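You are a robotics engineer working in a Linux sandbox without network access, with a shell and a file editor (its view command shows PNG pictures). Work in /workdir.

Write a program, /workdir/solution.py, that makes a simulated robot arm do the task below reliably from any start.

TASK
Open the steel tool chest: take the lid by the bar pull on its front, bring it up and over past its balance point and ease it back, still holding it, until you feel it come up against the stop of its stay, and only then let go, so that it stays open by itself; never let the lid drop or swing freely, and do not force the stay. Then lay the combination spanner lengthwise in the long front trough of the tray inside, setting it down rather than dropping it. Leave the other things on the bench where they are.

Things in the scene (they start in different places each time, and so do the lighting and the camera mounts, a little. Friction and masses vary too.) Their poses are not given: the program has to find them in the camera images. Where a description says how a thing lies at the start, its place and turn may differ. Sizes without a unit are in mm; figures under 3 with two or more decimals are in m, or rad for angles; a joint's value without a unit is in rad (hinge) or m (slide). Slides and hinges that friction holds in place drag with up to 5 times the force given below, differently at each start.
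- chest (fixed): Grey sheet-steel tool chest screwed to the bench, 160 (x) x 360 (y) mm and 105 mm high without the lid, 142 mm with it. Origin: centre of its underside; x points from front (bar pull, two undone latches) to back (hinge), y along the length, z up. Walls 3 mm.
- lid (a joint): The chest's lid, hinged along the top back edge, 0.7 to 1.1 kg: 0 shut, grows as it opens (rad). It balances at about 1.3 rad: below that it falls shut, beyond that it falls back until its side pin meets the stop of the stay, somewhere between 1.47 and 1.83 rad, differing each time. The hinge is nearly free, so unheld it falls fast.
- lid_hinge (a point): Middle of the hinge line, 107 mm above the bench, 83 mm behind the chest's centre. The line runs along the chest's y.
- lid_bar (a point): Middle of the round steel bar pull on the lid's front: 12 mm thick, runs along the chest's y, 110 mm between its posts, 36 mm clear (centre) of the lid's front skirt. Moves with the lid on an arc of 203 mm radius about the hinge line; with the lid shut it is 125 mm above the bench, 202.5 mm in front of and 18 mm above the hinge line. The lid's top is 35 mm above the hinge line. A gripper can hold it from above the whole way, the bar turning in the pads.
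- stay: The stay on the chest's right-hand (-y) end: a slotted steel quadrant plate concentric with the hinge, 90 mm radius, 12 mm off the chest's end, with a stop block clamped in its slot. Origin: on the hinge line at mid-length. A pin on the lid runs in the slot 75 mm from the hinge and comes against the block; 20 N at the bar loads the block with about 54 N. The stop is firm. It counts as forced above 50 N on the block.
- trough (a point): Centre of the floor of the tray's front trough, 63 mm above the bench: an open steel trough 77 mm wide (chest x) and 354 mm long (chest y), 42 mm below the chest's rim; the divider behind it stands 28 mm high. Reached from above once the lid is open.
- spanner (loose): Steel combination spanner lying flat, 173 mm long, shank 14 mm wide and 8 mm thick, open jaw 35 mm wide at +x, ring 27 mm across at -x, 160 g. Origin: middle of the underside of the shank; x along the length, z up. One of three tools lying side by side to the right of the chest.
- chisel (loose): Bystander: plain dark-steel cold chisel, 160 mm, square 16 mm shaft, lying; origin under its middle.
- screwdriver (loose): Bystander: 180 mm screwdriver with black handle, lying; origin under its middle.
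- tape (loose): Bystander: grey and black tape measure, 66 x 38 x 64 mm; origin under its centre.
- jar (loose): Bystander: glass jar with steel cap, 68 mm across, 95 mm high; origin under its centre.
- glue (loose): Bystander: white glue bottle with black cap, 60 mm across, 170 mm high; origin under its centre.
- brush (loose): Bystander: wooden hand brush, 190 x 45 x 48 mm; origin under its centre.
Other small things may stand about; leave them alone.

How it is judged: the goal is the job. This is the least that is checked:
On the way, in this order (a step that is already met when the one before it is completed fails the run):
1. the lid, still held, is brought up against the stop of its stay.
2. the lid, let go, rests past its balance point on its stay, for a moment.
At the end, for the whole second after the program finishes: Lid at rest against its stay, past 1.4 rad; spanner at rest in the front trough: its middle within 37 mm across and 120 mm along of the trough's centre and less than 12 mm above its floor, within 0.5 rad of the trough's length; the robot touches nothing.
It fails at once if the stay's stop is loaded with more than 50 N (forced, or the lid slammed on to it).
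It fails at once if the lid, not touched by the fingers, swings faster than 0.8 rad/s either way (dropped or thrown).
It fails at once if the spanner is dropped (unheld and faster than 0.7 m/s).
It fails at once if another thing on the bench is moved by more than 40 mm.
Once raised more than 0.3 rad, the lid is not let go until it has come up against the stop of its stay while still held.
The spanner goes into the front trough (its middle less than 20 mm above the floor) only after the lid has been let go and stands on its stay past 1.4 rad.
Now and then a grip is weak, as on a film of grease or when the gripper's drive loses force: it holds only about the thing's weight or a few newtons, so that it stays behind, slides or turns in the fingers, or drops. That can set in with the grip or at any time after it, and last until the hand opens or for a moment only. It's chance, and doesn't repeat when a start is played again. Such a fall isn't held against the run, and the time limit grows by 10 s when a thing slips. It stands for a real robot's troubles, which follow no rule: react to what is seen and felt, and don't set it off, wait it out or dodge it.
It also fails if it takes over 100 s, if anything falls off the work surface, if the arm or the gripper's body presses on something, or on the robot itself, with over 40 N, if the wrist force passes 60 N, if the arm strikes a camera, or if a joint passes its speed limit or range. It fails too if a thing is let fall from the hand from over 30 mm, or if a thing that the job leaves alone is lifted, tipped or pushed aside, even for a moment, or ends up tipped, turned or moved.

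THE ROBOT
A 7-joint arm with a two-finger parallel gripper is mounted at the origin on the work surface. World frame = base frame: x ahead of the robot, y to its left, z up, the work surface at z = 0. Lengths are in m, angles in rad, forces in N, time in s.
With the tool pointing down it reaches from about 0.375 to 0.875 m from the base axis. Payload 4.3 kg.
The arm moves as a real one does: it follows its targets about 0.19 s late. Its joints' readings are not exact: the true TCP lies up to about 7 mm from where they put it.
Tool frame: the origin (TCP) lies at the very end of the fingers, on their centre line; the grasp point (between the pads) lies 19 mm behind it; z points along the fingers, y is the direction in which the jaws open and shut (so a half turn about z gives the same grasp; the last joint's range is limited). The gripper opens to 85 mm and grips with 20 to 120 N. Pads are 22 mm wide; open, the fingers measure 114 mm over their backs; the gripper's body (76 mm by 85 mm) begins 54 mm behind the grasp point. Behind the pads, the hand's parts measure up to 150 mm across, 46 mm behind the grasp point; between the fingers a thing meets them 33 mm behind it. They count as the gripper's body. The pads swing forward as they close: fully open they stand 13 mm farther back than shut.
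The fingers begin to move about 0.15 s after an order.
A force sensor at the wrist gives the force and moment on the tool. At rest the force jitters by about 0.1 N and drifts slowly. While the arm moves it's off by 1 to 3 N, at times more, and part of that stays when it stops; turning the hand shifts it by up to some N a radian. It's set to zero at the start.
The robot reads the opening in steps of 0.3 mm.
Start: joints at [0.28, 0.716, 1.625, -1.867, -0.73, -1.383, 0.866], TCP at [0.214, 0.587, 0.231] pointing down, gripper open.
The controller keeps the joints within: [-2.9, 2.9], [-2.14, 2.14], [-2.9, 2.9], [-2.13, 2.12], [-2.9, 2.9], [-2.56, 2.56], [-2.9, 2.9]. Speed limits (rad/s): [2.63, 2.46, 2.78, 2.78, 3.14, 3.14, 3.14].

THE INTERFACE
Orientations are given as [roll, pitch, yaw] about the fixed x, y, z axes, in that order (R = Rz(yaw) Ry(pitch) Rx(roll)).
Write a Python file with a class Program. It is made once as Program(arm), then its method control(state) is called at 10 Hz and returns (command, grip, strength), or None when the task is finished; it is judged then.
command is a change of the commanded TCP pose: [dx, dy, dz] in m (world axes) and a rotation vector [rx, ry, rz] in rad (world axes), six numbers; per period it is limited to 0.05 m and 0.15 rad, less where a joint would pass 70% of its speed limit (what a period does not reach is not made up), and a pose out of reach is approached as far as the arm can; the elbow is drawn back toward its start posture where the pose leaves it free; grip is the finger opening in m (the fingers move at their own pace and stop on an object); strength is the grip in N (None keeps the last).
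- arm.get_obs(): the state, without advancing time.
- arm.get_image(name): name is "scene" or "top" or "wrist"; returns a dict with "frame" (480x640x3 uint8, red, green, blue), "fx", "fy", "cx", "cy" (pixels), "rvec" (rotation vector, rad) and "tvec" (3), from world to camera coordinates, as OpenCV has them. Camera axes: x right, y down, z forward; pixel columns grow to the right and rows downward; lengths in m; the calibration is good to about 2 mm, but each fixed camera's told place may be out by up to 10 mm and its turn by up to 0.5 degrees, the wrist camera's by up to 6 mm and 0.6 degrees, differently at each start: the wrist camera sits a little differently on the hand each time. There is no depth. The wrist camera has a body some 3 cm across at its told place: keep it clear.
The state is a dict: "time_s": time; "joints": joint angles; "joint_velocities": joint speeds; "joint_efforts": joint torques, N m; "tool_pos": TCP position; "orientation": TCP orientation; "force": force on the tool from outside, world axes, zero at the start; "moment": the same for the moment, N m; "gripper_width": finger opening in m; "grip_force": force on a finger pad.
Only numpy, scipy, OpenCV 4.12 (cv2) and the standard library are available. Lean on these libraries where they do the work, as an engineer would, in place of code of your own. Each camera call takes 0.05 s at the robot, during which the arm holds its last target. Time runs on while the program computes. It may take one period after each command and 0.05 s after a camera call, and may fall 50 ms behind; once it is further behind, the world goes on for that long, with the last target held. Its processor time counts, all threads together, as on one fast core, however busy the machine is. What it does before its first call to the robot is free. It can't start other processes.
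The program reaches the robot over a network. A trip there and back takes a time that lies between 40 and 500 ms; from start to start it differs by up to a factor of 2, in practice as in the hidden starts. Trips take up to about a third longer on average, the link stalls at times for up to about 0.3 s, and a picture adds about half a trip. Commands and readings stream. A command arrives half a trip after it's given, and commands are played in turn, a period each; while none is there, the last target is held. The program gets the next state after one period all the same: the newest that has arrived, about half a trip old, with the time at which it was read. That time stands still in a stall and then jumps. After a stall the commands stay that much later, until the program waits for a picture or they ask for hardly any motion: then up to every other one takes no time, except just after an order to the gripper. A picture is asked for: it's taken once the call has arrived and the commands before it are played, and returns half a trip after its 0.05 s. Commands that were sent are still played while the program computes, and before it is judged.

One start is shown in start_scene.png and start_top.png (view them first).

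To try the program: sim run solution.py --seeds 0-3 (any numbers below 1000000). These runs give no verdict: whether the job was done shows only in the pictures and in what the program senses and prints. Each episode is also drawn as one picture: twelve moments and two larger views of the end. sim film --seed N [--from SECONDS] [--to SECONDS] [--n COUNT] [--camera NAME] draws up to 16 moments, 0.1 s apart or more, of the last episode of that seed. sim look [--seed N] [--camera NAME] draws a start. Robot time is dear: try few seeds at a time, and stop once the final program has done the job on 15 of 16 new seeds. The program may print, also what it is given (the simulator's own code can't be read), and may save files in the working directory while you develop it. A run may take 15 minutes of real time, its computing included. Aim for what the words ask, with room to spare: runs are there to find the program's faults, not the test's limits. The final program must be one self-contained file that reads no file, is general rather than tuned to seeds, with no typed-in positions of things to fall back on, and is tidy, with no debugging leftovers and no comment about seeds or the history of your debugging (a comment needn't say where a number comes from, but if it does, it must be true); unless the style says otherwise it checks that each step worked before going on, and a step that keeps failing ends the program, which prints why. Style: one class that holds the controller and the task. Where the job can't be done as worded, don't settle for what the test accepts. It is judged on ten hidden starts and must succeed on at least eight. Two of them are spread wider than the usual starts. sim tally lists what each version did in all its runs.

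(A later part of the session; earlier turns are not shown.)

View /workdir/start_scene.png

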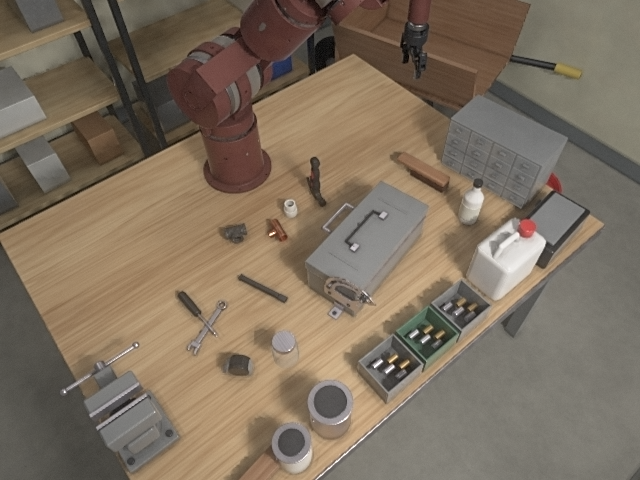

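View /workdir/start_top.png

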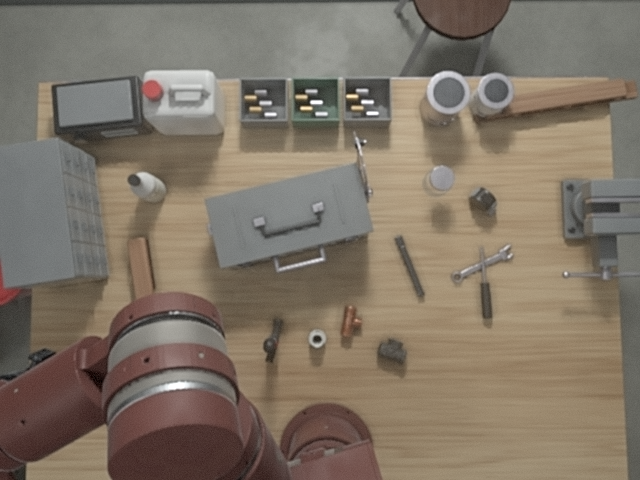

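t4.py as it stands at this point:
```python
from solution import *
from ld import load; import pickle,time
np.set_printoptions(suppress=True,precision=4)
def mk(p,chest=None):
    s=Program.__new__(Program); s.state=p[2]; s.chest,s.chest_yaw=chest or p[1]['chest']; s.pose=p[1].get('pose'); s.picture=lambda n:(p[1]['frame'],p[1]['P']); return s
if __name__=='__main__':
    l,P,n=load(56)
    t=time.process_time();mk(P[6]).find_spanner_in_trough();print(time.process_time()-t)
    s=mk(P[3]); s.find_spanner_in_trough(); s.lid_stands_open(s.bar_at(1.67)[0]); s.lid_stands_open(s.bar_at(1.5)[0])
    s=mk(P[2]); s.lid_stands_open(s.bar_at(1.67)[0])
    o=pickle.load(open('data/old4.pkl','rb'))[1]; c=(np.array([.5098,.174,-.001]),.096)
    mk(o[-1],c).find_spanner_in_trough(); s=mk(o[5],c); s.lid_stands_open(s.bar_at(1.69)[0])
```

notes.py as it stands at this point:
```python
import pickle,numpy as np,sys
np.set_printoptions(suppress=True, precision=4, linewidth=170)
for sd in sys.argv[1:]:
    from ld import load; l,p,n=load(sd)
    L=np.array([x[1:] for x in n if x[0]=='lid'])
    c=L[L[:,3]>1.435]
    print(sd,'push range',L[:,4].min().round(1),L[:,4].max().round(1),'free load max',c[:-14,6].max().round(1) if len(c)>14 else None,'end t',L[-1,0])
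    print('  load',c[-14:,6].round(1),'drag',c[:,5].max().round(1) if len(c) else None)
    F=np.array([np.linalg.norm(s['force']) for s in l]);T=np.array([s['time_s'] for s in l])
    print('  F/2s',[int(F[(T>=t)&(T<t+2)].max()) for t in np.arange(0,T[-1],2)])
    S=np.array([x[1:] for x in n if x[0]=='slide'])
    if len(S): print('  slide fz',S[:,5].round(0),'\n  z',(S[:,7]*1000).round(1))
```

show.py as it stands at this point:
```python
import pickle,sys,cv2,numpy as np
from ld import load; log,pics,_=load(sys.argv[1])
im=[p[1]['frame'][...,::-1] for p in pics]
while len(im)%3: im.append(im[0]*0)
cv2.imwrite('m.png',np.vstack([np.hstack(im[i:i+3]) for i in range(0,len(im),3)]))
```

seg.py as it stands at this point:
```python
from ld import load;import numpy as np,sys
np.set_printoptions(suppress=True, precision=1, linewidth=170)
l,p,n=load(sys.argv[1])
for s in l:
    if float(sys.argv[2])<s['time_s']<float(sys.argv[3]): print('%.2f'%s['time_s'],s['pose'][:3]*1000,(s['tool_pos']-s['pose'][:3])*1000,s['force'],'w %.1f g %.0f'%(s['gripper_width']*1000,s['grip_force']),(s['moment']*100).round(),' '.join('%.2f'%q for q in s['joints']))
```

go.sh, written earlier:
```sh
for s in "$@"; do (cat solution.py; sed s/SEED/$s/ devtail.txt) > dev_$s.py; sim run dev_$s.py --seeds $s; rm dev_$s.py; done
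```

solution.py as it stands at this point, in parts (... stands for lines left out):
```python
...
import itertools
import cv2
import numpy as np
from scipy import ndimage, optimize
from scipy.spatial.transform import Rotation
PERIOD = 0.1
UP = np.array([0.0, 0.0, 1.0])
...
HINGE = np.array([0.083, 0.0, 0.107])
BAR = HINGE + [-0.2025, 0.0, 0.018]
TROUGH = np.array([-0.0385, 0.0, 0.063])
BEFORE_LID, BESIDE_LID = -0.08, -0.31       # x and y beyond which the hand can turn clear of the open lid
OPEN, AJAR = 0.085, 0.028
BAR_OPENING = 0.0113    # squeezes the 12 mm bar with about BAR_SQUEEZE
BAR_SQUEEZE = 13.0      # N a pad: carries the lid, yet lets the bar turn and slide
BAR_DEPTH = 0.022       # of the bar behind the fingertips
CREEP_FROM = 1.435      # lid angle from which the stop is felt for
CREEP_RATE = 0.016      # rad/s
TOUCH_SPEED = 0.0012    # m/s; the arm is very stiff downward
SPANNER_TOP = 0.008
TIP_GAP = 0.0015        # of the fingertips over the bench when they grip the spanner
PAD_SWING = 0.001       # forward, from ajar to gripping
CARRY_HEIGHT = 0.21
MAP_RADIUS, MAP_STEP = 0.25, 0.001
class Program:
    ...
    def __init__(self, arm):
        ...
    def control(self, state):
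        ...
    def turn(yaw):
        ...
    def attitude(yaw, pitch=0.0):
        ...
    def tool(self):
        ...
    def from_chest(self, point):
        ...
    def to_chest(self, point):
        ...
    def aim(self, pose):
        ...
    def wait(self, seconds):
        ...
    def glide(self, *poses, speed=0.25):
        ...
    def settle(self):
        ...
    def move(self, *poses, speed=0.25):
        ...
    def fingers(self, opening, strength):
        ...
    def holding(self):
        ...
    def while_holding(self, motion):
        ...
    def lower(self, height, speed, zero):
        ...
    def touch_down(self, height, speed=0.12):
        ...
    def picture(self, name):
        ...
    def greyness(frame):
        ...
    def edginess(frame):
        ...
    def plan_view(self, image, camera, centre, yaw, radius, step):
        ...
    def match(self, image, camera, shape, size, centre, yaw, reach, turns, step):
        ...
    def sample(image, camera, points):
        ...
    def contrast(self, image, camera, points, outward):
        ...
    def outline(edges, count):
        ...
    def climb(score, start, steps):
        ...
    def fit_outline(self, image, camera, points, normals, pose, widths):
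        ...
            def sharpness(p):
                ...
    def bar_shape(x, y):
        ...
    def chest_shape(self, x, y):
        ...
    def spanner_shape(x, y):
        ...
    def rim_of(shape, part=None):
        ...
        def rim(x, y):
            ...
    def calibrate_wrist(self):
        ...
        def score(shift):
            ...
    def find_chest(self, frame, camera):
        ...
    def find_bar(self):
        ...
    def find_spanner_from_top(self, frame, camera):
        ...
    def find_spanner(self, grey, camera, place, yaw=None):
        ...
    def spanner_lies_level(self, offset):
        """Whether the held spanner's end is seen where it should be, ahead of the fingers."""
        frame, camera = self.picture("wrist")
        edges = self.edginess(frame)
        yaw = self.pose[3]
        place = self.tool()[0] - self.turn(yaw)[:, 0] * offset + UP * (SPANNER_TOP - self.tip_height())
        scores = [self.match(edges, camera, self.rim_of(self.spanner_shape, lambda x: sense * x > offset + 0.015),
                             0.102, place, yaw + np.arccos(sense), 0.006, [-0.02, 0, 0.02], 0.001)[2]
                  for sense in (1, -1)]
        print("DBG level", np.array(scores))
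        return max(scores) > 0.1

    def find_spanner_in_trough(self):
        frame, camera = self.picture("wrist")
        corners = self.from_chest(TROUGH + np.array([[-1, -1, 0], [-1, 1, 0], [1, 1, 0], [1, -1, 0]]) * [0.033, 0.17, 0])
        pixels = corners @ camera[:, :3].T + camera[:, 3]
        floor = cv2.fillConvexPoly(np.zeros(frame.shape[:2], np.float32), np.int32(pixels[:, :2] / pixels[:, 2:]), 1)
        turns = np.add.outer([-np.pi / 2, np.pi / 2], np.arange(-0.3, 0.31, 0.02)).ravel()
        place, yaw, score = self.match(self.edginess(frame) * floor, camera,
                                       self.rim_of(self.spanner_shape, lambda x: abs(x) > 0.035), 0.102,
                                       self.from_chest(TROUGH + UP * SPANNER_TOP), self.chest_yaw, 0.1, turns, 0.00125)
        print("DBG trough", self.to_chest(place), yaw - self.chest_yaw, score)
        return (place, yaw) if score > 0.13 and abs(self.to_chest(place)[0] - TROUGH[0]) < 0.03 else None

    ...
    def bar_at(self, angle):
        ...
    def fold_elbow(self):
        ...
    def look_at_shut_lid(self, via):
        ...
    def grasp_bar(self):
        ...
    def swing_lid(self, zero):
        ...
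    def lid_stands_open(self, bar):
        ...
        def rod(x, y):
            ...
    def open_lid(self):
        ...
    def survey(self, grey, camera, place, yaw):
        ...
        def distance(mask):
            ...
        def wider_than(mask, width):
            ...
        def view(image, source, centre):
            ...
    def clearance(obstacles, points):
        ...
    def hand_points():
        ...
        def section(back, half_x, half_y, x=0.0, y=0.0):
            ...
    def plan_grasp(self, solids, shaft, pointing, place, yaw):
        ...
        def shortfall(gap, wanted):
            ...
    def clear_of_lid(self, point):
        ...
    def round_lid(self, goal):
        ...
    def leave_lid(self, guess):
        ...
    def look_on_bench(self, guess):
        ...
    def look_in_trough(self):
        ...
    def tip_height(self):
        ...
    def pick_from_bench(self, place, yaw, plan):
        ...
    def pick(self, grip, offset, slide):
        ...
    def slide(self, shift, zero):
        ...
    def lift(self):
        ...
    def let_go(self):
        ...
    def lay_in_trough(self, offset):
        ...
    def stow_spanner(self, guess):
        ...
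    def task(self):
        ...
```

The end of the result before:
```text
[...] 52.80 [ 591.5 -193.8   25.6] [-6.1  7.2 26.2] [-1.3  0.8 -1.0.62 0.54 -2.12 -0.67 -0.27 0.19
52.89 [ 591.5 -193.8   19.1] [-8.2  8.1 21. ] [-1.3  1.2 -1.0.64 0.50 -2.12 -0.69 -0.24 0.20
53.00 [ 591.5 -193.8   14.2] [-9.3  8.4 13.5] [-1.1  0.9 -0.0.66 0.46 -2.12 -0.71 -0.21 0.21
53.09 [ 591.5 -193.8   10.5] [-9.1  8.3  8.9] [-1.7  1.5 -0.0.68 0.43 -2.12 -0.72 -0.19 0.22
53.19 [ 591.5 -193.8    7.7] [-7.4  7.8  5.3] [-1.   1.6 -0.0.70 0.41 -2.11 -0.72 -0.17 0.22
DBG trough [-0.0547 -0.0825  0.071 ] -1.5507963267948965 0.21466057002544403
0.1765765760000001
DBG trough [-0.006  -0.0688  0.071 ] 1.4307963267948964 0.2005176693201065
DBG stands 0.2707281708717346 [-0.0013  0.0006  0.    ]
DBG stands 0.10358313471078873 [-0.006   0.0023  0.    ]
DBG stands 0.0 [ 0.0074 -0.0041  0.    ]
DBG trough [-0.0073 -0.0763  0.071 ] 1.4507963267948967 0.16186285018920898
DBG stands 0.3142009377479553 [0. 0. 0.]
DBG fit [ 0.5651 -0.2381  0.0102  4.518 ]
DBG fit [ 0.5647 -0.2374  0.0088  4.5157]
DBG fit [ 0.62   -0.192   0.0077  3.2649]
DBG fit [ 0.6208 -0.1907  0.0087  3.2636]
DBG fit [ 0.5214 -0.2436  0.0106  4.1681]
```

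```bash
cd /workdir; python3 - <<'E'
s=open('solution.py').read()
def rep(a,b):
    global s
    assert s.count(a)==1,(s.count(a),a); s=s.replace(a,b)
rep('''        place, yaw, score = self.match(self.edginess(frame) * floor, camera,
                                       self.rim_of(self.spanner_shape, lambda x: abs(x) > 0.035), 0.102,''','''        edges = self.edginess(frame)
        walls = ndimage.grey_opening(ndimage.grey_dilation(edges, (1, 3)), (41, 1))
        place, yaw, score = self.match(np.maximum(edges - walls, 0) * floor, camera,
                                       self.rim_of(self.spanner_shape, lambda x: abs(x) > 0.05), 0.102,''')
open('solution.py','w').write(s)
E
python3 t4.py | grep trough;  bash go.sh 4 47; python3 notes.py 4 47; python3 show.py 47; sim tally | tail -3
```

View /workdir/m.png

```text
DBG trough [-0.0373 -0.0012  0.071 ] -1.4307963267948964 0.13752415776252747
DBG trough [-0.011  -0.0738  0.071 ] 1.4507963267948965 0.09185946732759476
DBG trough [-0.0085 -0.075   0.071 ] 1.4707963267948967 0.05479252338409424
seed 4: ran (71.45 s, 0.9 s of it while the program computed)
  peaks (forces smoothed over 0.04 s; joint_speed as a share of its limit): {'wrist_N': 55.69, 'joint_speed': 0.55}
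  printed:
    DBG top [ 0.552  -0.2406  0.008 ] 4.5305895925855415 0.5492043495178223
    DBG bar 9.5167 [ 0.5098  0.1739 -0.001 ] 0.09479245347300418 0.011628000000000001 [-1.4453  4.4953 22.4389]
    Felt the stop at 1.70 rad.
    DBG stands 0.2596331536769867 [-0.0021  0.0008  0.    ]
    DBG spanner 40.7167 [ 0.5651 -0.2374  0.008 ] 4.5178560551852565 0.7920401096343994
    DBG fit [ 0.5651 -0.2381  0.0102  4.518 ]
    DBG plan [0.053  0.014  0.016  0.016  1.3765 0.    ] [-0.0105  0.026   0.    ] [-0.374   0.9274 -0.    ]
    DBG spanner 44.1 [ 0.5653 -0.2372  0.0102] 4.518047868586111 0.7865929007530212
    DBG fit [ 0.5648 -0.2374  0.0095  4.5152]
    DBG touch 49.275 [0.0005 0.0013]
    DBG grip 50.875 0.012996 [-5.5094  7.8282 54.5771]
    DBG level [0.1613 0.245 ]
    DBG level [0.2241 0.349 ]
    DBG touch 61.3333 [0.0635 0.0033]
    DBG trough [-0.0273 -0.0012  0.071 ] -1.5507963267948963 0.12749910354614258
    The spanner is not in the trough; looking for it again.
    DBG spanner 69.6667 [0.4818 0.1339 0.008 ] 3.07177948351002 0.42135024070739746
    DBG fit [0.4854 0.1225 0.03   2.9642]
    DBG plan [440.2997  -0.0492  -0.0512   0.038   -0.0698  -0.2   ] [-0.0216  0.0337  0.    ] [-1. -0. -0.]
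    Giving up: there is no room for the hand at the spanner
seed 4 drawn, picture: /workdir/pics/film_12_4.png
1 run
seed 47: ran (84.86 s, 0.53 s of it while the program computed)
  peaks (forces smoothed over 0.04 s; joint_speed as a share of its limit): {'wrist_N': 35.6, 'joint_speed': 0.48}
  printed:
    DBG top [ 0.6277 -0.1841  0.008 ] 3.221592653589794 0.48040077090263367
    DBG bar 9.9167 [0.5693 0.0821 0.0004] 0.0957293413866245 0.011628000000000001 [-0.7309  1.3446 25.0897]
    Felt the stop at 1.82 rad.
    DBG stands 0.23997879028320312 [-0.0011  0.0009  0.    ]
    DBG spanner 48.7583 [ 0.6197 -0.1921  0.008 ] 3.2612189937493397 0.7543548345565796
    DBG fit [ 0.62   -0.192   0.0077  3.2649]
    DBG plan [ 0.2808  0.0332  0.0156  0.03    0.1233 -0.35  ] [0. 0. 0.] None
    DBG spanner 50.95 [ 0.6208 -0.1909  0.0077] 3.2648870246296537 0.779013991355896
    DBG fit [ 0.6209 -0.1907  0.0085  3.2636]
    DBG touch 60.6833 [ 0.0033 -0.0011]
    DBG grip 62.2917 0.012996 [-2.7153 -3.81   19.3465]
    DBG level [0.2187 0.3086]
    DBG level [0.2008 0.3202]
    DBG touch 73.9 [0.0686 0.0005]
    DBG trough [-0.0322 -0.      0.071 ] 1.5707963267948968 0.11280591040849686
    The spanner is not in the trough; looking for it again.
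    DBG spanner 83.175 [0.5439 0.0388 0.008 ] 3.07177948351002 0.4197540879249573
    Giving up: the spanner is to be seen neither on the bench nor in the trough
seed 47 drawn, picture: /workdir/pics/film_13_47.png
1 run
4 push range -22.0 27.4 free load max 0.6 end t 35.1083
  load [-0.1 -0.4 -0.4 -0.4 -0.2 -0.2 -0.1  0.6  1.5  2.8  4.2  6.1  7.6  8.8] drag 8.3
  F/2s [0, 1, 1, 1, 29, 23, 15, 25, 21, 25, 32, 31, 24, 21, 13, 5, 4, 12, 1, 3, 2, 1, 0, 0, 9, 55, 7, 2, 2, 2, 47, 2, 1, 1, 2]
  slide fz [55. 55. 55. 55. 52. 23. -1. -1. -2. -1. -1. -2. -1. -2. -2. -2. -2.  3.  5.  7.  8.  7.] 
  z [5.5 5.5 5.5 5.5 5.5 5.8 6.  6.2 6.6 7.1 7.3 7.3 7.3 7.3 7.1 6.7 6.2 6.  6.  5.9 5.9 5.9]
47 push range -25.6 17.8 free load max 0.4 end t 43.5167
  load [-0.1 -0.1 -0.  -0.1 -0.2  0.1  0.   0.2  1.8  3.5  4.9  6.6  7.8  9.4] drag 8.7
  F/2s [0, 1, 1, 1, 25, 25, 19, 28, 18, 9, 16, 19, 18, 15, 8, 5, 5, 5, 5, 5, 5, 12, 1, 2, 2, 2, 2, 2, 1, 1, 20, 19, 3, 3, 3, 2, 5, 14, 1, 1, 1, 1]
version 10, dev_4.py: 1 runs, on seeds 4; peak wrist force 56 N, highest fall 0 mm, largest shift of a thing to be left alone 0 mm
version 11, dev_47.py: 1 runs, on seeds 47; peak wrist force 36 N, highest fall 0 mm, largest shift of a thing to be left alone 0 mm
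The program as it stands hasn't run.
```

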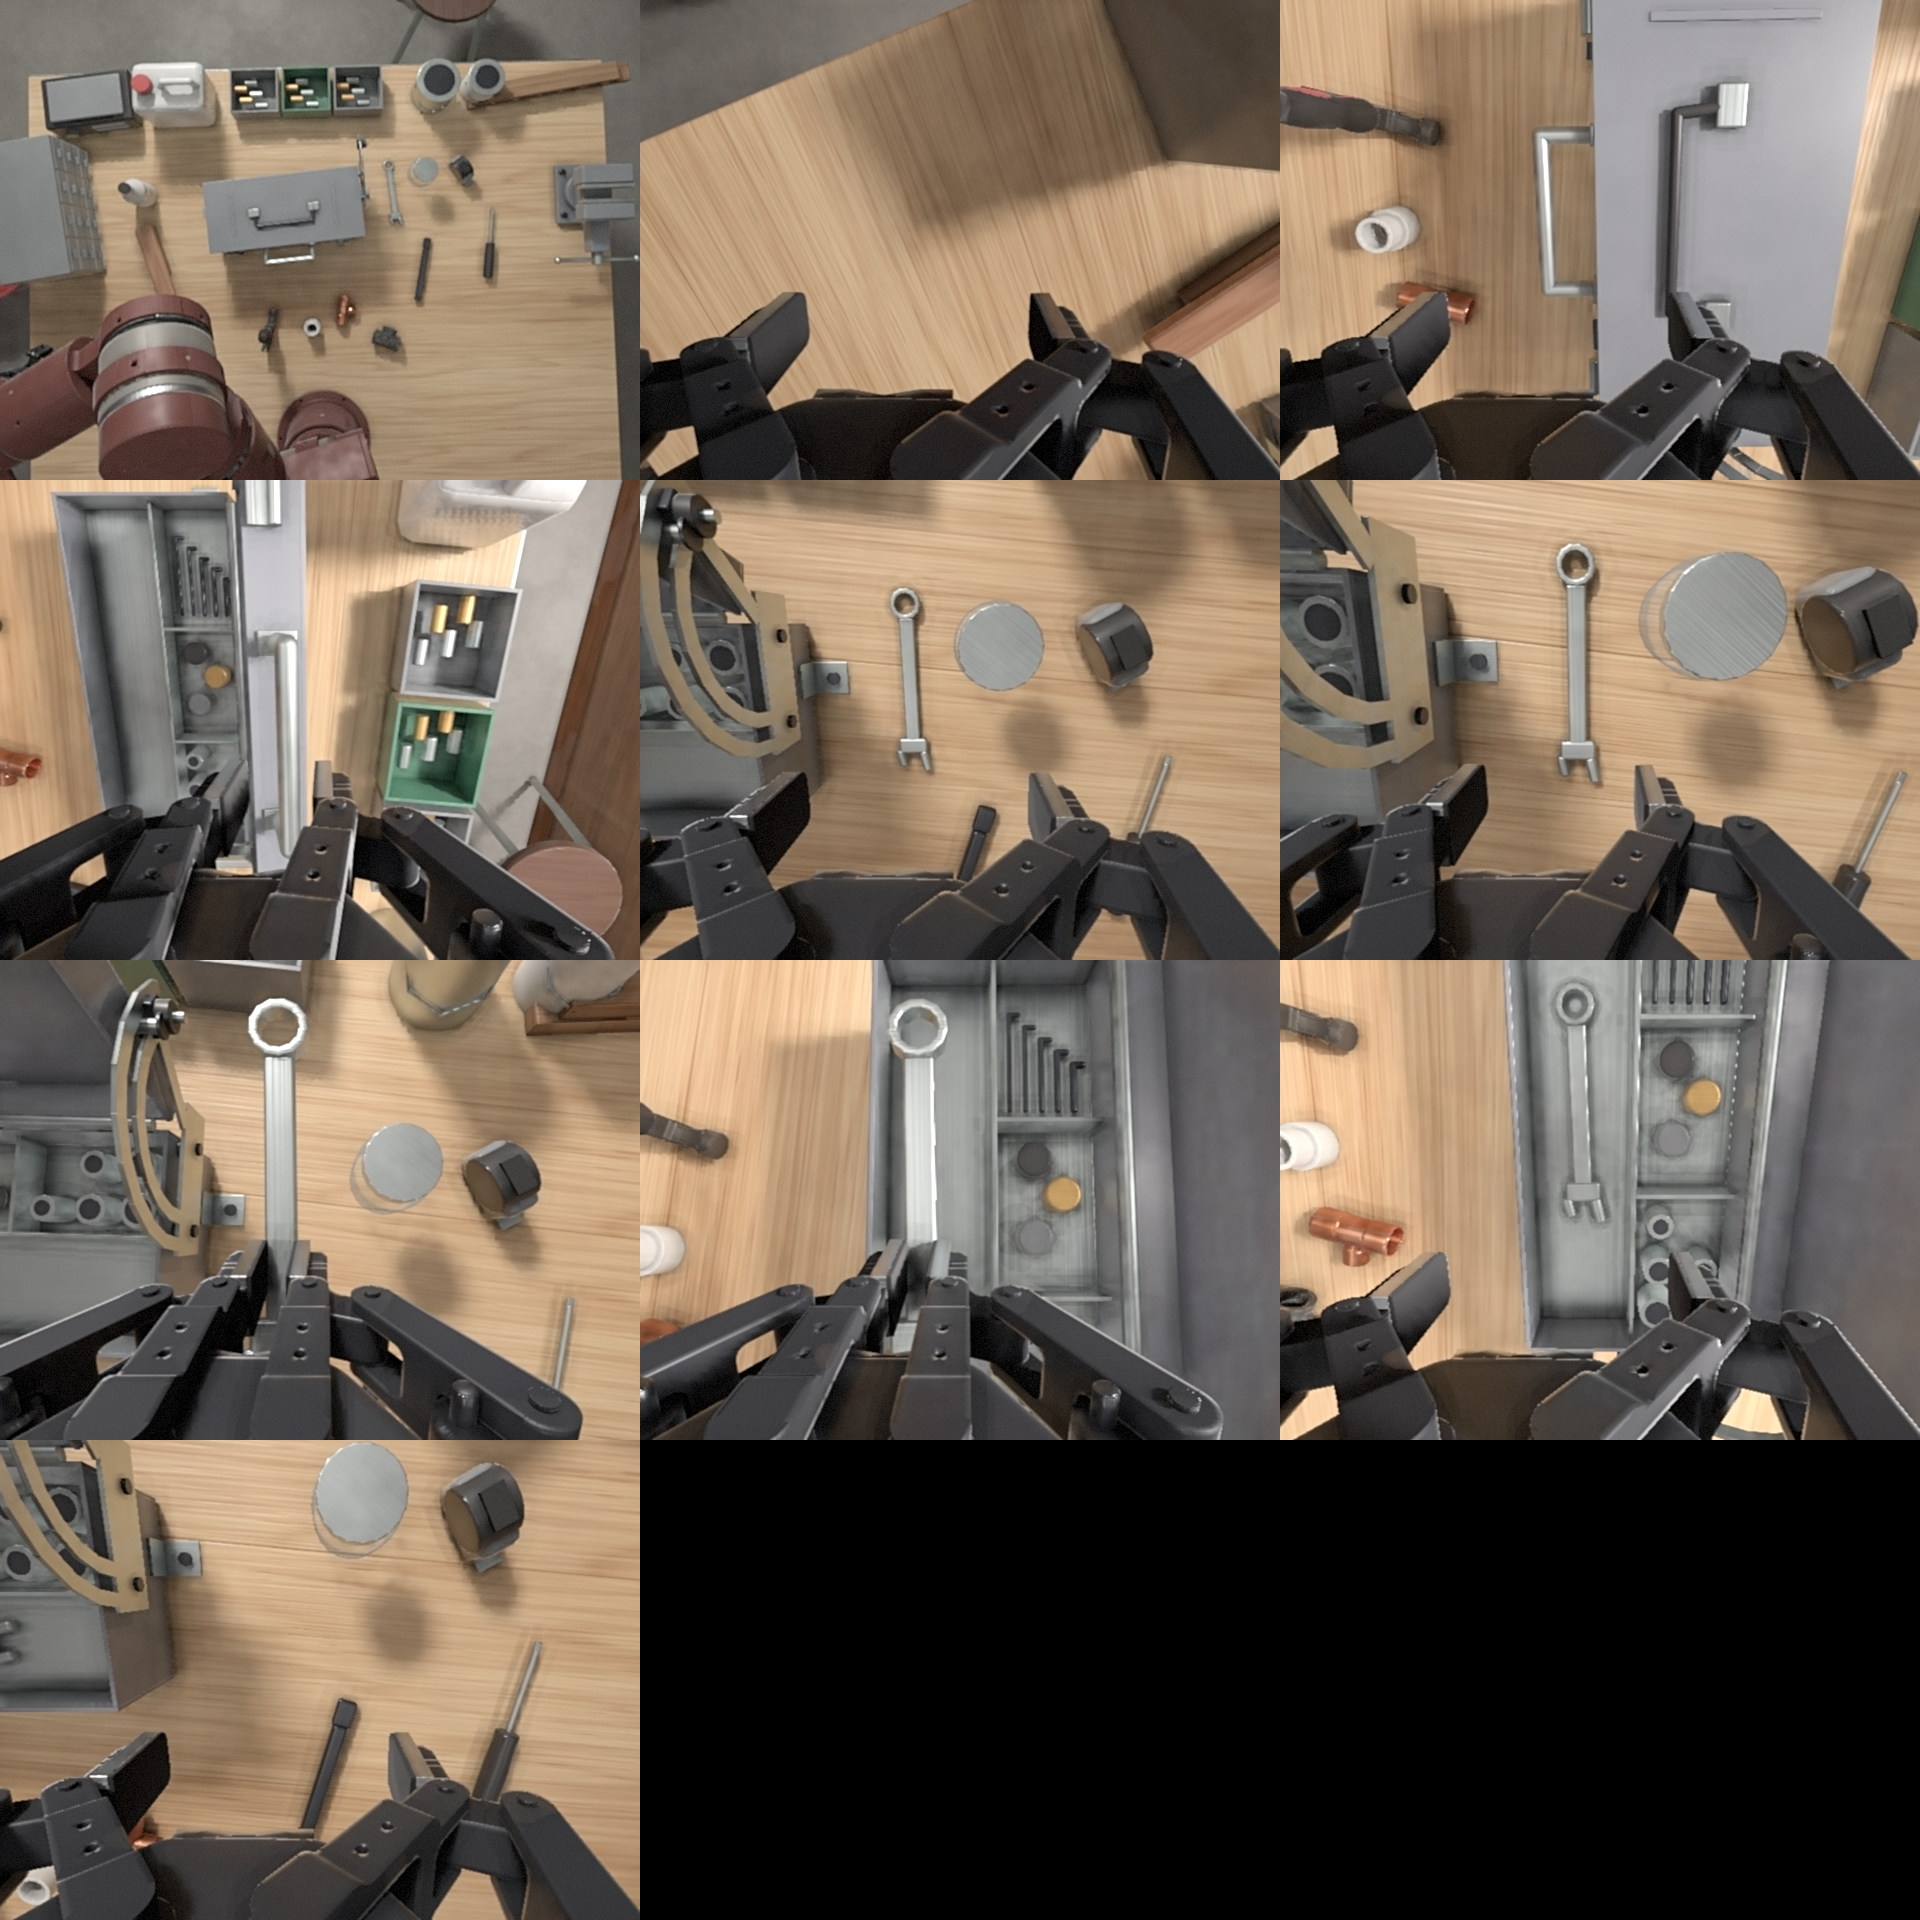

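```bash
cd /workdir; python3 seg.py 4 48.9 51.6 | cut -c1-100; python3 seg.py 4 59.8 62.2 | cut -c1-100;  python3 seg.py 47 60.4 62.8 | cut -c1-100; python3 seg.py 47 51 60 | awk 'NR%4==0'| cut -c1-50,85-;  python3 seg.py 47 73.6 75.4 | cut -c1-100
```

```text
48.97 [ 561.6 -253.1    1.5] [-0.   0.2  0.7] [ 0.4 -0.4 -0. ] w 28.0 g 0 [-2. -2. -1.] -1.24 1.04 1
49.08 [ 561.6 -253.1    1.4] [-0.   0.2  0.7] [ 0.4 -0.3 -0.2] w 28.0 g 0 [-1. -1. -1.] -1.24 1.04 1
49.17 [ 561.6 -253.1    1.3] [-0.   0.2  0.7] [ 0.4 -0.2 -0.1] w 28.0 g 0 [-1. -2.  0.] -1.24 1.04 1
49.27 [ 561.6 -253.1    1.2] [0.  0.2 0.7] [-0.9  0.1  4.9] w 28.0 g 3 [ 4. 14.  0.] -1.24 1.04 1.33
49.38 [ 561.6 -253.1    3.1] [ 0.   0.2 -1.3] [-1.7  0.1  8. ] w 28.0 g 4 [ 5. 28.  1.] -1.24 1.04 1
49.47 [ 561.6 -253.1    5.1] [ 0.1  0.2 -3.2] [-2.   0.3  8.9] w 28.0 g 4 [ 8. 32. -0.] -1.24 1.04 1
49.58 [ 561.6 -253.1    7.1] [ 0.1  0.2 -5.2] [-1.9  0.3  8.8] w 28.0 g 4 [10. 31. -0.] -1.24 1.04 1
49.67 [ 561.6 -253.1    9.1] [ 0.   0.2 -7.2] [-2.   1.4  6.2] w 28.0 g 3 [28. 38.  4.] -1.24 1.04 1
49.77 [ 561.6 -253.1    7.8] [-0.3  0.7 -5.3] [ 0.4 -0.3 -0.2] w 28.0 g 0 [-4. -1. -0.] -1.24 1.04 1
49.87 [ 561.6 -253.1    6.6] [ 0.5  2.5 -1.6] [ 0.1 -0.2 -0.2] w 28.0 g 0 [ 0. -0. -1.] -1.24 1.04 1
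49.97 [ 561.6 -253.1    5.3] [2.1 3.  2.2] [ 0.6 -0.3  0.5] w 28.0 g 0 [ 0. -2.  1.] -1.24 1.03 1.34
50.07 [ 561.6 -253.1    4.1] [1.8 2.4 3.8] [ 0.3 -0.6 -0. ] w 28.0 g 0 [-2.  1. -0.] -1.24 1.03 1.34
50.17 [ 561.6 -253.1    4.1] [1.5 1.9 3.8] [ 0.4 -0.5 -0.2] w 28.0 g 0 [-3. -2.  0.] -1.24 1.03 1.34
50.27 [ 561.6 -253.1    4.1] [1.3 1.7 3.6] [ 0.3 -0.3 -0.1] w 28.0 g 0 [-0. -1.  2.] -1.24 1.03 1.34
50.37 [ 561.6 -253.1    4.1] [1.  0.9 2.4] [ 0.4 -0.3 -0.4] w 20.9 g 0 [-1. -1. -1.] -1.24 1.04 1.34
50.47 [ 561.6 -253.1    4.1] [0.7 0.5 1.5] [-2.9  6.2 51.2] w 13.0 g 27 [128.  69.  -4.] -1.24 1.04 
50.57 [ 561.6 -253.1    4.1] [0.7 0.5 1.5] [-5.2  7.3 54.6] w 13.0 g 27 [146. 117.  -4.] -1.24 1.04 
50.67 [ 561.6 -253.1    4.1] [0.7 0.5 1.5] [-5.3  7.2 54.5] w 13.0 g 27 [148. 116.  -4.] -1.24 1.04 
50.77 [ 561.6 -253.1    4.1] [0.7 0.5 1.5] [-5.2  7.2 54.5] w 13.0 g 27 [147. 117.  -6.] -1.24 1.04 
50.88 [ 561.6 -253.1    4.1] [0.7 0.5 1.5] [-5.2  7.2 54.6] w 13.0 g 27 [148. 116.  -7.] -1.24 1.04 
50.98 [ 563.1 -252.8    4.6] [-0.8  0.2  0.9] [-5.2  7.2 54.6] w 13.0 g 27 [147. 118.  -5.] -1.24 1.
51.07 [ 564.5 -252.6    5.2] [-2.2 -0.1  0.3] [-5.2  7.2 54.6] w 13.0 g 27 [147. 118.  -6.] -1.24 1.
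51.17 [ 566.  -252.3    5.8] [-3.6 -0.3 -0.2] [-5.2  7.3 54.6] w 13.0 g 27 [148. 116.  -6.] -1.24 1.
51.27 [ 567.4 -252.     6.3] [-5.1 -0.6 -0.8] [-1.  12.5 52. ] w 13.0 g 27 [249.  31.  -6.] -1.24 1.
51.37 [ 568.9 -251.7    6.9] [-6.3 -1.9 -1.1] [-0.6  6.3 23.4] w 13.0 g 24 [125.  21.  -1.] -1.24 1.
51.47 [ 570.3 -251.4    7.1] [-7.2 -3.2 -1.1] [ 0.2 -0.1 -1.4] w 13.0 g 21 [ 0. -0.  2.] -1.24 1.04 
51.57 [ 571.8 -251.2    7.1] [-7.  -3.5 -0.9] [ 0.3 -0.5 -1.4] w 13.0 g 21 [-3. -1.  2.] -1.24 1.04 
59.83 [473.  154.3 109. ] [-0.1 -0.2 15.1] [ 1.1 -1.1 -1.8] w 11.3 g 61 [-4. -5. -0.] -0.01 0.42 0.5
59.93 [473.  154.3 104. ] [-0.3 -0.2 11.7] [ 1.  -1.4 -1.9] w 11.3 g 61 [-5. -3.  1.] 0.00 0.44 0.53
60.03 [473.  154.3  99.3] [ 0.3  0.3 11.5] [ 1.1 -0.8 -1.8] w 11.3 g 61 [-3. -5. -1.] 0.01 0.45 0.52
60.12 [473.  154.3  96.3] [ 1.1  0.6 10.6] [ 1.2 -0.6 -1.6] w 11.3 g 61 [-4. -4. -1.] 0.02 0.45 0.51
60.23 [473.  154.3  94.3] [1.4 0.1 7.7] [ 0.8 -0.8 -1.5] w 11.3 g 61 [-4. -2.  1.] 0.03 0.46 0.50 -2
60.33 [473.  154.3  93.5] [ 0.9 -0.3  4.5] [ 1.1 -0.8 -1.5] w 11.3 g 61 [-4. -4.  1.] 0.03 0.47 0.49
60.42 [473.  154.3  93.5] [ 0.5 -0.3  1.2] [ 0.9 -0.7 -1.8] w 11.3 g 61 [-4. -3.  1.] 0.04 0.48 0.48
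60.53 [473.  154.3  88.5] [0.5 0.  4.5] [ 0.7 -0.7 -1.5] w 11.3 g 61 [-4. -3.  0.] 0.04 0.48 0.48 -2
60.63 [473.  154.3  83.5] [0.9 0.3 8.8] [ 0.6 -0.8 -1.5] w 11.3 g 61 [-4. -3. -1.] 0.05 0.48 0.47 -2
60.73 [473.  154.3  78.5] [ 1.7  0.5 11.7] [ 0.9 -0.6 -1.2] w 11.3 g 61 [-3. -5.  0.] 0.05 0.49 0.47
60.83 [473.  154.3  73.5] [ 1.7 -0.  12.6] [ 1.1 -0.4 -1.6] w 11.3 g 61 [-5. -3.  2.] 0.06 0.50 0.46
60.92 [473.  154.3  70.2] [ 0.9 -0.5 10.2] [ 1.3 -1.3 -1.8] w 11.3 g 61 [-6. -3. -1.] 0.07 0.51 0.45
61.03 [473.  154.3  68.1] [ 0.3 -0.3  6.5] [ 1.  -0.8 -1.7] w 11.3 g 61 [-3. -5.  0.] 0.08 0.52 0.43
61.13 [473.  154.3  67. ] [ 0.1 -0.   3.5] [ 0.9 -0.7 -1.8] w 11.3 g 61 [-4. -4. -1.] 0.08 0.53 0.43
61.23 [473.  154.3  67. ] [0.2 0.1 1.1] [ 1.1 -0.6 -1.8] w 11.3 g 61 [-4. -4. -0.] 0.09 0.53 0.42 -2
61.33 [473.  154.3  66.9] [ 0.5  0.1 -0.1] [-7.5  2.2 38.6] w 11.3 g 66 [ 58. 167.   1.] 0.09 0.54 0
61.43 [473.  154.3  66.9] [ 0.5  0.1 -0.2] [-10.1   0.6  46.8] w 11.3 g 67 [ 23. 219.   1.] 0.09 0.5
61.53 [473.  154.3  66.9] [ 0.8  0.1 -0.1] [-9.2  0.  44.6] w 11.3 g 67 [ 20. 206.   2.] 0.09 0.54 0
61.63 [473.  154.3  66.9] [ 1.2  0.2 -0.3] [ 1.1 -0.9  0.4] w 19.5 g 0 [-3. -5. -1.] 0.09 0.54 0.42 
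61.73 [473.  154.3  66.9] [ 1.3  0.3 -0.8] [ 1.2 -1.  -0. ] w 28.0 g 0 [-5. -4.  1.] 0.09 0.54 0.42 
61.83 [473.  154.3  66.9] [ 1.   0.2 -1.1] [ 1.  -0.9 -0.1] w 28.0 g 0 [-3. -2.  1.] 0.09 0.54 0.41 
61.93 [473.  154.3  66.9] [ 0.9  0.2 -1.3] [ 1.  -0.8 -0.1] w 28.0 g 0 [-2. -3.  0.] 0.09 0.54 0.41 
62.03 [473.  154.3  66.9] [ 0.9  0.1 -1.3] [ 0.9 -0.8 -0.2] w 28.0 g 0 [-2. -2.  1.] 0.09 0.54 0.41 
62.13 [473.  154.3  66.9] [ 0.9  0.1 -1.3] [ 1.  -0.9 -0. ] w 28.0 g 0 [-3. -4.  1.] 0.09 0.54 0.41 
60.48 [ 591.1 -194.3    1.6] [0.  0.2 0.8] [-1.2  1.3 -0.4] w 28.0 g 0 [ 5. 28. -0.] -0.54 0.73 0.27
60.58 [ 591.1 -194.3    1.5] [0.  0.2 0.8] [-1.6  1.6  1. ] w 28.0 g 1 [11. 29.  3.] -0.54 0.73 0.27
60.68 [ 591.1 -194.3    1.4] [0.1 0.2 0.8] [-2.1  1.8  2.8] w 28.0 g 2 [17. 26.  5.] -0.54 0.73 0.27
60.79 [ 591.1 -194.3    3.4] [ 0.1  0.2 -1.2] [-3.1  2.1  5.6] w 28.0 g 3 [30. 28.  7.] -0.54 0.73 0
60.88 [ 591.1 -194.3    5.3] [ 0.1  0.2 -3.3] [-3.8  2.5  7.8] w 28.0 g 4 [37. 29. 10.] -0.54 0.73 0
60.99 [ 591.1 -194.3    7.3] [ 0.1  0.2 -5.2] [-2.9  2.5  8.1] w 28.0 g 4 [37. 11. 10.] -0.54 0.73 0
61.09 [ 591.1 -194.3    9.3] [ 0.1  0.2 -7.1] [-3.   2.6  3.5] w 28.0 g 2 [34. 36. 10.] -0.54 0.73 0
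61.19 [ 591.1 -194.3    8. ] [ 0.9  0.8 -4.5] [-1.2  1.3 -0.8] w 28.0 g 0 [ 4. 31.  1.] -0.54 0.73 0
61.28 [ 591.1 -194.3    6.8] [ 1.3  1.4 -0.9] [-1.1  1.3 -0.8] w 28.0 g 0 [ 5. 30. -1.] -0.55 0.72 0
61.39 [ 591.1 -194.3    5.5] [3.  1.1 3.6] [-0.8  1.4 -0.5] w 28.0 g 0 [ 3. 29. -0.] -0.55 0.72 0.28
61.47 [ 591.1 -194.3    4.3] [3.2 0.4 5.5] [-1.   1.  -0.5] w 28.0 g 0 [ 1. 30.  1.] -0.55 0.72 0.28
61.58 [ 591.1 -194.3    4.3] [3.2 0.4 5.4] [-1.1  1.3 -0.7] w 28.0 g 0 [ 2. 29.  1.] -0.55 0.72 0.28
61.68 [ 591.1 -194.3    4.3] [ 2.  -0.3  4.2] [-1.4  1.3 -0.4] w 28.0 g 0 [ 3. 29.  1.] -0.55 0.72 0
61.79 [ 591.1 -194.3    4.3] [-0.5 -2.   1.8] [-1.8  4.6  2.5] w 25.7 g 2 [78. 10. 23.] -0.55 0.72 0
61.89 [ 591.1 -194.3    4.3] [-0.8 -2.3  0.7] [-5.4  0.7 19.8] w 13.0 g 23 [  9. -12.  11.] -0.55 0.
61.99 [ 591.1 -194.3    4.3] [-0.3 -1.9  0.7] [-4.5 -2.3 19.2] w 13.0 g 23 [-51. -28. -12.] -0.55 0.
62.08 [ 591.1 -194.3    4.3] [-0.3 -1.8  0.7] [-3.9 -3.  18.8] w 13.0 g 23 [-65. -39. -19.] -0.55 0.
62.17 [ 591.1 -194.3    4.3] [-0.3 -1.8  0.7] [-3.7 -2.8 19. ] w 13.0 g 23 [-59. -43. -14.] -0.55 0.
62.29 [ 591.1 -194.3    4.3] [-0.3 -1.8  0.7] [-3.7 -2.8 18.8] w 13.0 g 23 [-58. -43. -16.] -0.55 0.
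62.39 [ 591.1 -194.3    5.3] [-0.3 -1.8 -0.3] [-3.8 -2.7 18.9] w 13.0 g 23 [-58. -42. -16.] -0.55 0.
62.48 [ 591.1 -194.3    7.3] [-0.3 -1.9 -2.3] [-3.8 -2.7 18.8] w 13.0 g 23 [-59. -43. -18.] -0.55 0.
62.59 [ 591.1 -194.3    9.3] [-0.3 -1.9 -4.3] [-3.7 -2.8 18.9] w 13.0 g 23 [-59. -44. -18.] -0.55 0.
62.69 [ 591.1 -194.3   11.3] [-0.3 -1.9 -6.3] [-3.4 -1.6 12.4] w 13.0 g 22 [-37. -11.  -9.] -0.55 0.
62.77 [ 591.1 -194.3   12.3] [ 0.2 -1.6 -6.6] [-1.   1.  -2.4] w 13.0 g 21 [ 1. 40.  0.] -0.55 0.72 
51.57 [ 590.4 -195.4  134. ] [ 0.3  2.  -0.4] [-1.0.] -1.15 0.75 1.37 -1.97 -0.82 -1.14 0.44
51.99 [ 590.7 -194.9  132.3] [-0.2  0.6  0.8] [-1.1.] -1.22 0.70 1.39 -2.07 -0.85 -0.99 0.47
52.39 [ 591.  -194.5  130.6] [-3.5 -3.1 -1.3] [-1.1.] -1.10 0.54 1.08 -2.13 -0.73 -0.65 0.32
52.79 [ 591.1 -194.3  130. ] [-1.9 -1.  -0.2] [-1.1.] -0.88 0.46 0.72 -2.13 -0.50 -0.39 0.06
53.18 [ 591.1 -194.3  120. ] [-0.9  0.8  9.5] [-1.1.] -0.83 0.46 0.66 -2.13 -0.43 -0.34 -0.01
53.59 [ 591.1 -194.3  100. ] [-1.9  0.7 14.5] [-1.1.] -0.79 0.49 0.60 -2.13 -0.44 -0.30 -0.01
53.99 [ 591.1 -194.3   80. ] [ 0.   0.2 15.6] [-1.0.] -0.74 0.53 0.53 -2.12 -0.47 -0.25 0.01
54.38 [ 591.1 -194.3   60. ] [ 0.   0.3 15.8] [-1.1.] -0.70 0.57 0.47 -2.12 -0.50 -0.21 0.02
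54.78 [ 591.1 -194.3   40. ] [ 0.1  0.2 15.9] [-1.0.] -0.65 0.61 0.41 -2.12 -0.52 -0.16 0.03
55.19 [ 591.1 -194.3   33.3] [-0.3  0.4  4. ] [-1.0.] -0.61 0.65 0.36 -2.11 -0.53 -0.11 0.04
55.59 [ 591.1 -194.3   18.3] [ 0.9  0.2 15. ] [-1.1.] -0.60 0.66 0.35 -2.11 -0.53 -0.10 0.04
55.94 [ 591.1 -194.3    6.8] [-0.6  0.4  8.6] [-1.2.] -0.57 0.70 0.30 -2.10 -0.53 -0.06 0.04
56.38 [ 591.1 -194.3    6.5] [0.5 0.2 1.4] [-1.1   -0.55 0.72 0.28 -2.09 -0.53 -0.04 0.04
56.77 [ 591.1 -194.3    6.1] [0.1 0.1 0.9] [-1.2   -0.55 0.72 0.28 -2.09 -0.52 -0.04 0.03
57.18 [ 591.1 -194.3    5.6] [0.  0.2 0.8] [-1.3   -0.55 0.72 0.28 -2.09 -0.52 -0.04 0.02
57.57 [ 591.1 -194.3    5.1] [0.  0.2 0.8] [-1.2   -0.55 0.72 0.28 -2.09 -0.51 -0.04 0.02
57.99 [ 591.1 -194.3    4.6] [0.  0.2 0.7] [-1.2   -0.55 0.72 0.28 -2.09 -0.51 -0.04 0.01
58.38 [ 591.1 -194.3    4.1] [0.  0.2 0.8] [-1.2   -0.55 0.73 0.28 -2.09 -0.50 -0.04 0.01
58.79 [ 591.1 -194.3    3.7] [0.  0.2 0.8] [-1.    -0.55 0.73 0.27 -2.09 -0.50 -0.04 0.01
59.18 [ 591.1 -194.3    3.2] [0.  0.2 0.8] [-1.2   -0.55 0.73 0.27 -2.08 -0.49 -0.04 0.00
59.59 [ 591.1 -194.3    2.7] [0.  0.2 0.7] [-1.1   -0.54 0.73 0.27 -2.08 -0.49 -0.04 -0.00
59.99 [ 591.1 -194.3    2.2] [0.  0.2 0.7] [-1.1   -0.54 0.73 0.27 -2.08 -0.49 -0.04 -0.00
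73.70 [533.8  48.6  68.5] [0.  0.2 0.8] [ 1.  -0.  -1.7] w 10.9 g 59 [-34.  -6.  -1.] -0.71 0.64 0.9
73.80 [533.8  48.6  68.4] [0.  0.2 0.8] [ 0.7 -0.2 -0.2] w 10.9 g 59 [-26.  -0.  -0.] -0.71 0.64 0.9
73.90 [533.8  48.6  68.3] [0.  0.2 0.8] [-0.2 -0.9  5.6] w 10.9 g 60 [-3. 17.  6.] -0.71 0.64 0.92 -
74.00 [533.8  48.6  68.3] [0.  0.2 0.8] [-0.9 -1.1  9.7] w 10.9 g 61 [17. 33. 10.] -0.71 0.64 0.92 -
74.11 [533.8  48.6  68.3] [0.  0.2 0.7] [-1.7 -1.4 14.3] w 10.9 g 61 [39. 51. 14.] -0.71 0.64 0.92 -
74.20 [533.8  48.6  68.3] [0.1 0.2 0.7] [1.  0.4 1.6] w 12.3 g 30 [-3. -1. -3.] -0.71 0.64 0.92 -2.0
74.30 [533.8  48.6  68.3] [0.2 0.2 0.5] [ 1.  -0.1 -0.4] w 26.7 g 0 [-23.  -5.  -4.] -0.71 0.64 0.92
74.40 [533.8  48.6  68.3] [0.2 0.2 0.4] [ 1.   0.  -0.5] w 28.0 g 0 [-27.  -5.  -4.] -0.71 0.64 0.92
74.51 [533.8  48.6  68.3] [0.1 0.2 0.3] [ 1.   0.1 -0.5] w 28.0 g 0 [-26.  -4.  -2.] -0.71 0.64 0.92
74.61 [533.8  48.6  68.3] [0.1 0.2 0.3] [ 1.   0.1 -0.6] w 28.0 g 0 [-27.  -5.  -3.] -0.71 0.64 0.92
74.71 [533.8  48.6  68.3] [0.1 0.2 0.3] [ 1.   0.1 -0.6] w 28.0 g 0 [-25.  -3.  -3.] -0.71 0.64 0.92
74.81 [533.8  48.6  71.7] [ 0.1  0.2 -3.1] [ 1.   0.1 -0.6] w 28.0 g 0 [-24.  -3.  -1.] -0.71 0.64 0
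74.90 [533.8  48.6  78.5] [ 0.1  0.2 -9.9] [ 1.   0.  -0.6] w 28.0 g 0 [-26.  -6.  -3.] -0.71 0.64 0
75.00 [533.8  48.6  88.7] [  0.1   0.2 -20.1] [ 1.   0.1 -0.6] w 28.0 g 0 [-26.  -3.  -4.] -0.71 0.6
75.11 [533.8  48.6 102.3] [ -0.3   0.5 -31.9] [ 1.5  0.1 -1.3] w 28.0 g 0 [-27.  -6.  -4.] -0.71 0.6
75.21 [533.8  48.6 116. ] [ -3.3   1.8 -38.8] [ 0.6  0.3 -1. ] w 28.0 g 0 [-27.  -3.  -2.] -0.72 0.6
75.31 [533.8  48.6 129.6] [ -4.8   2.3 -41.3] [-0.3  0.2 -1.5] w 28.0 g 0 [-26.  -3.  -2.] -0.73 0.6
```

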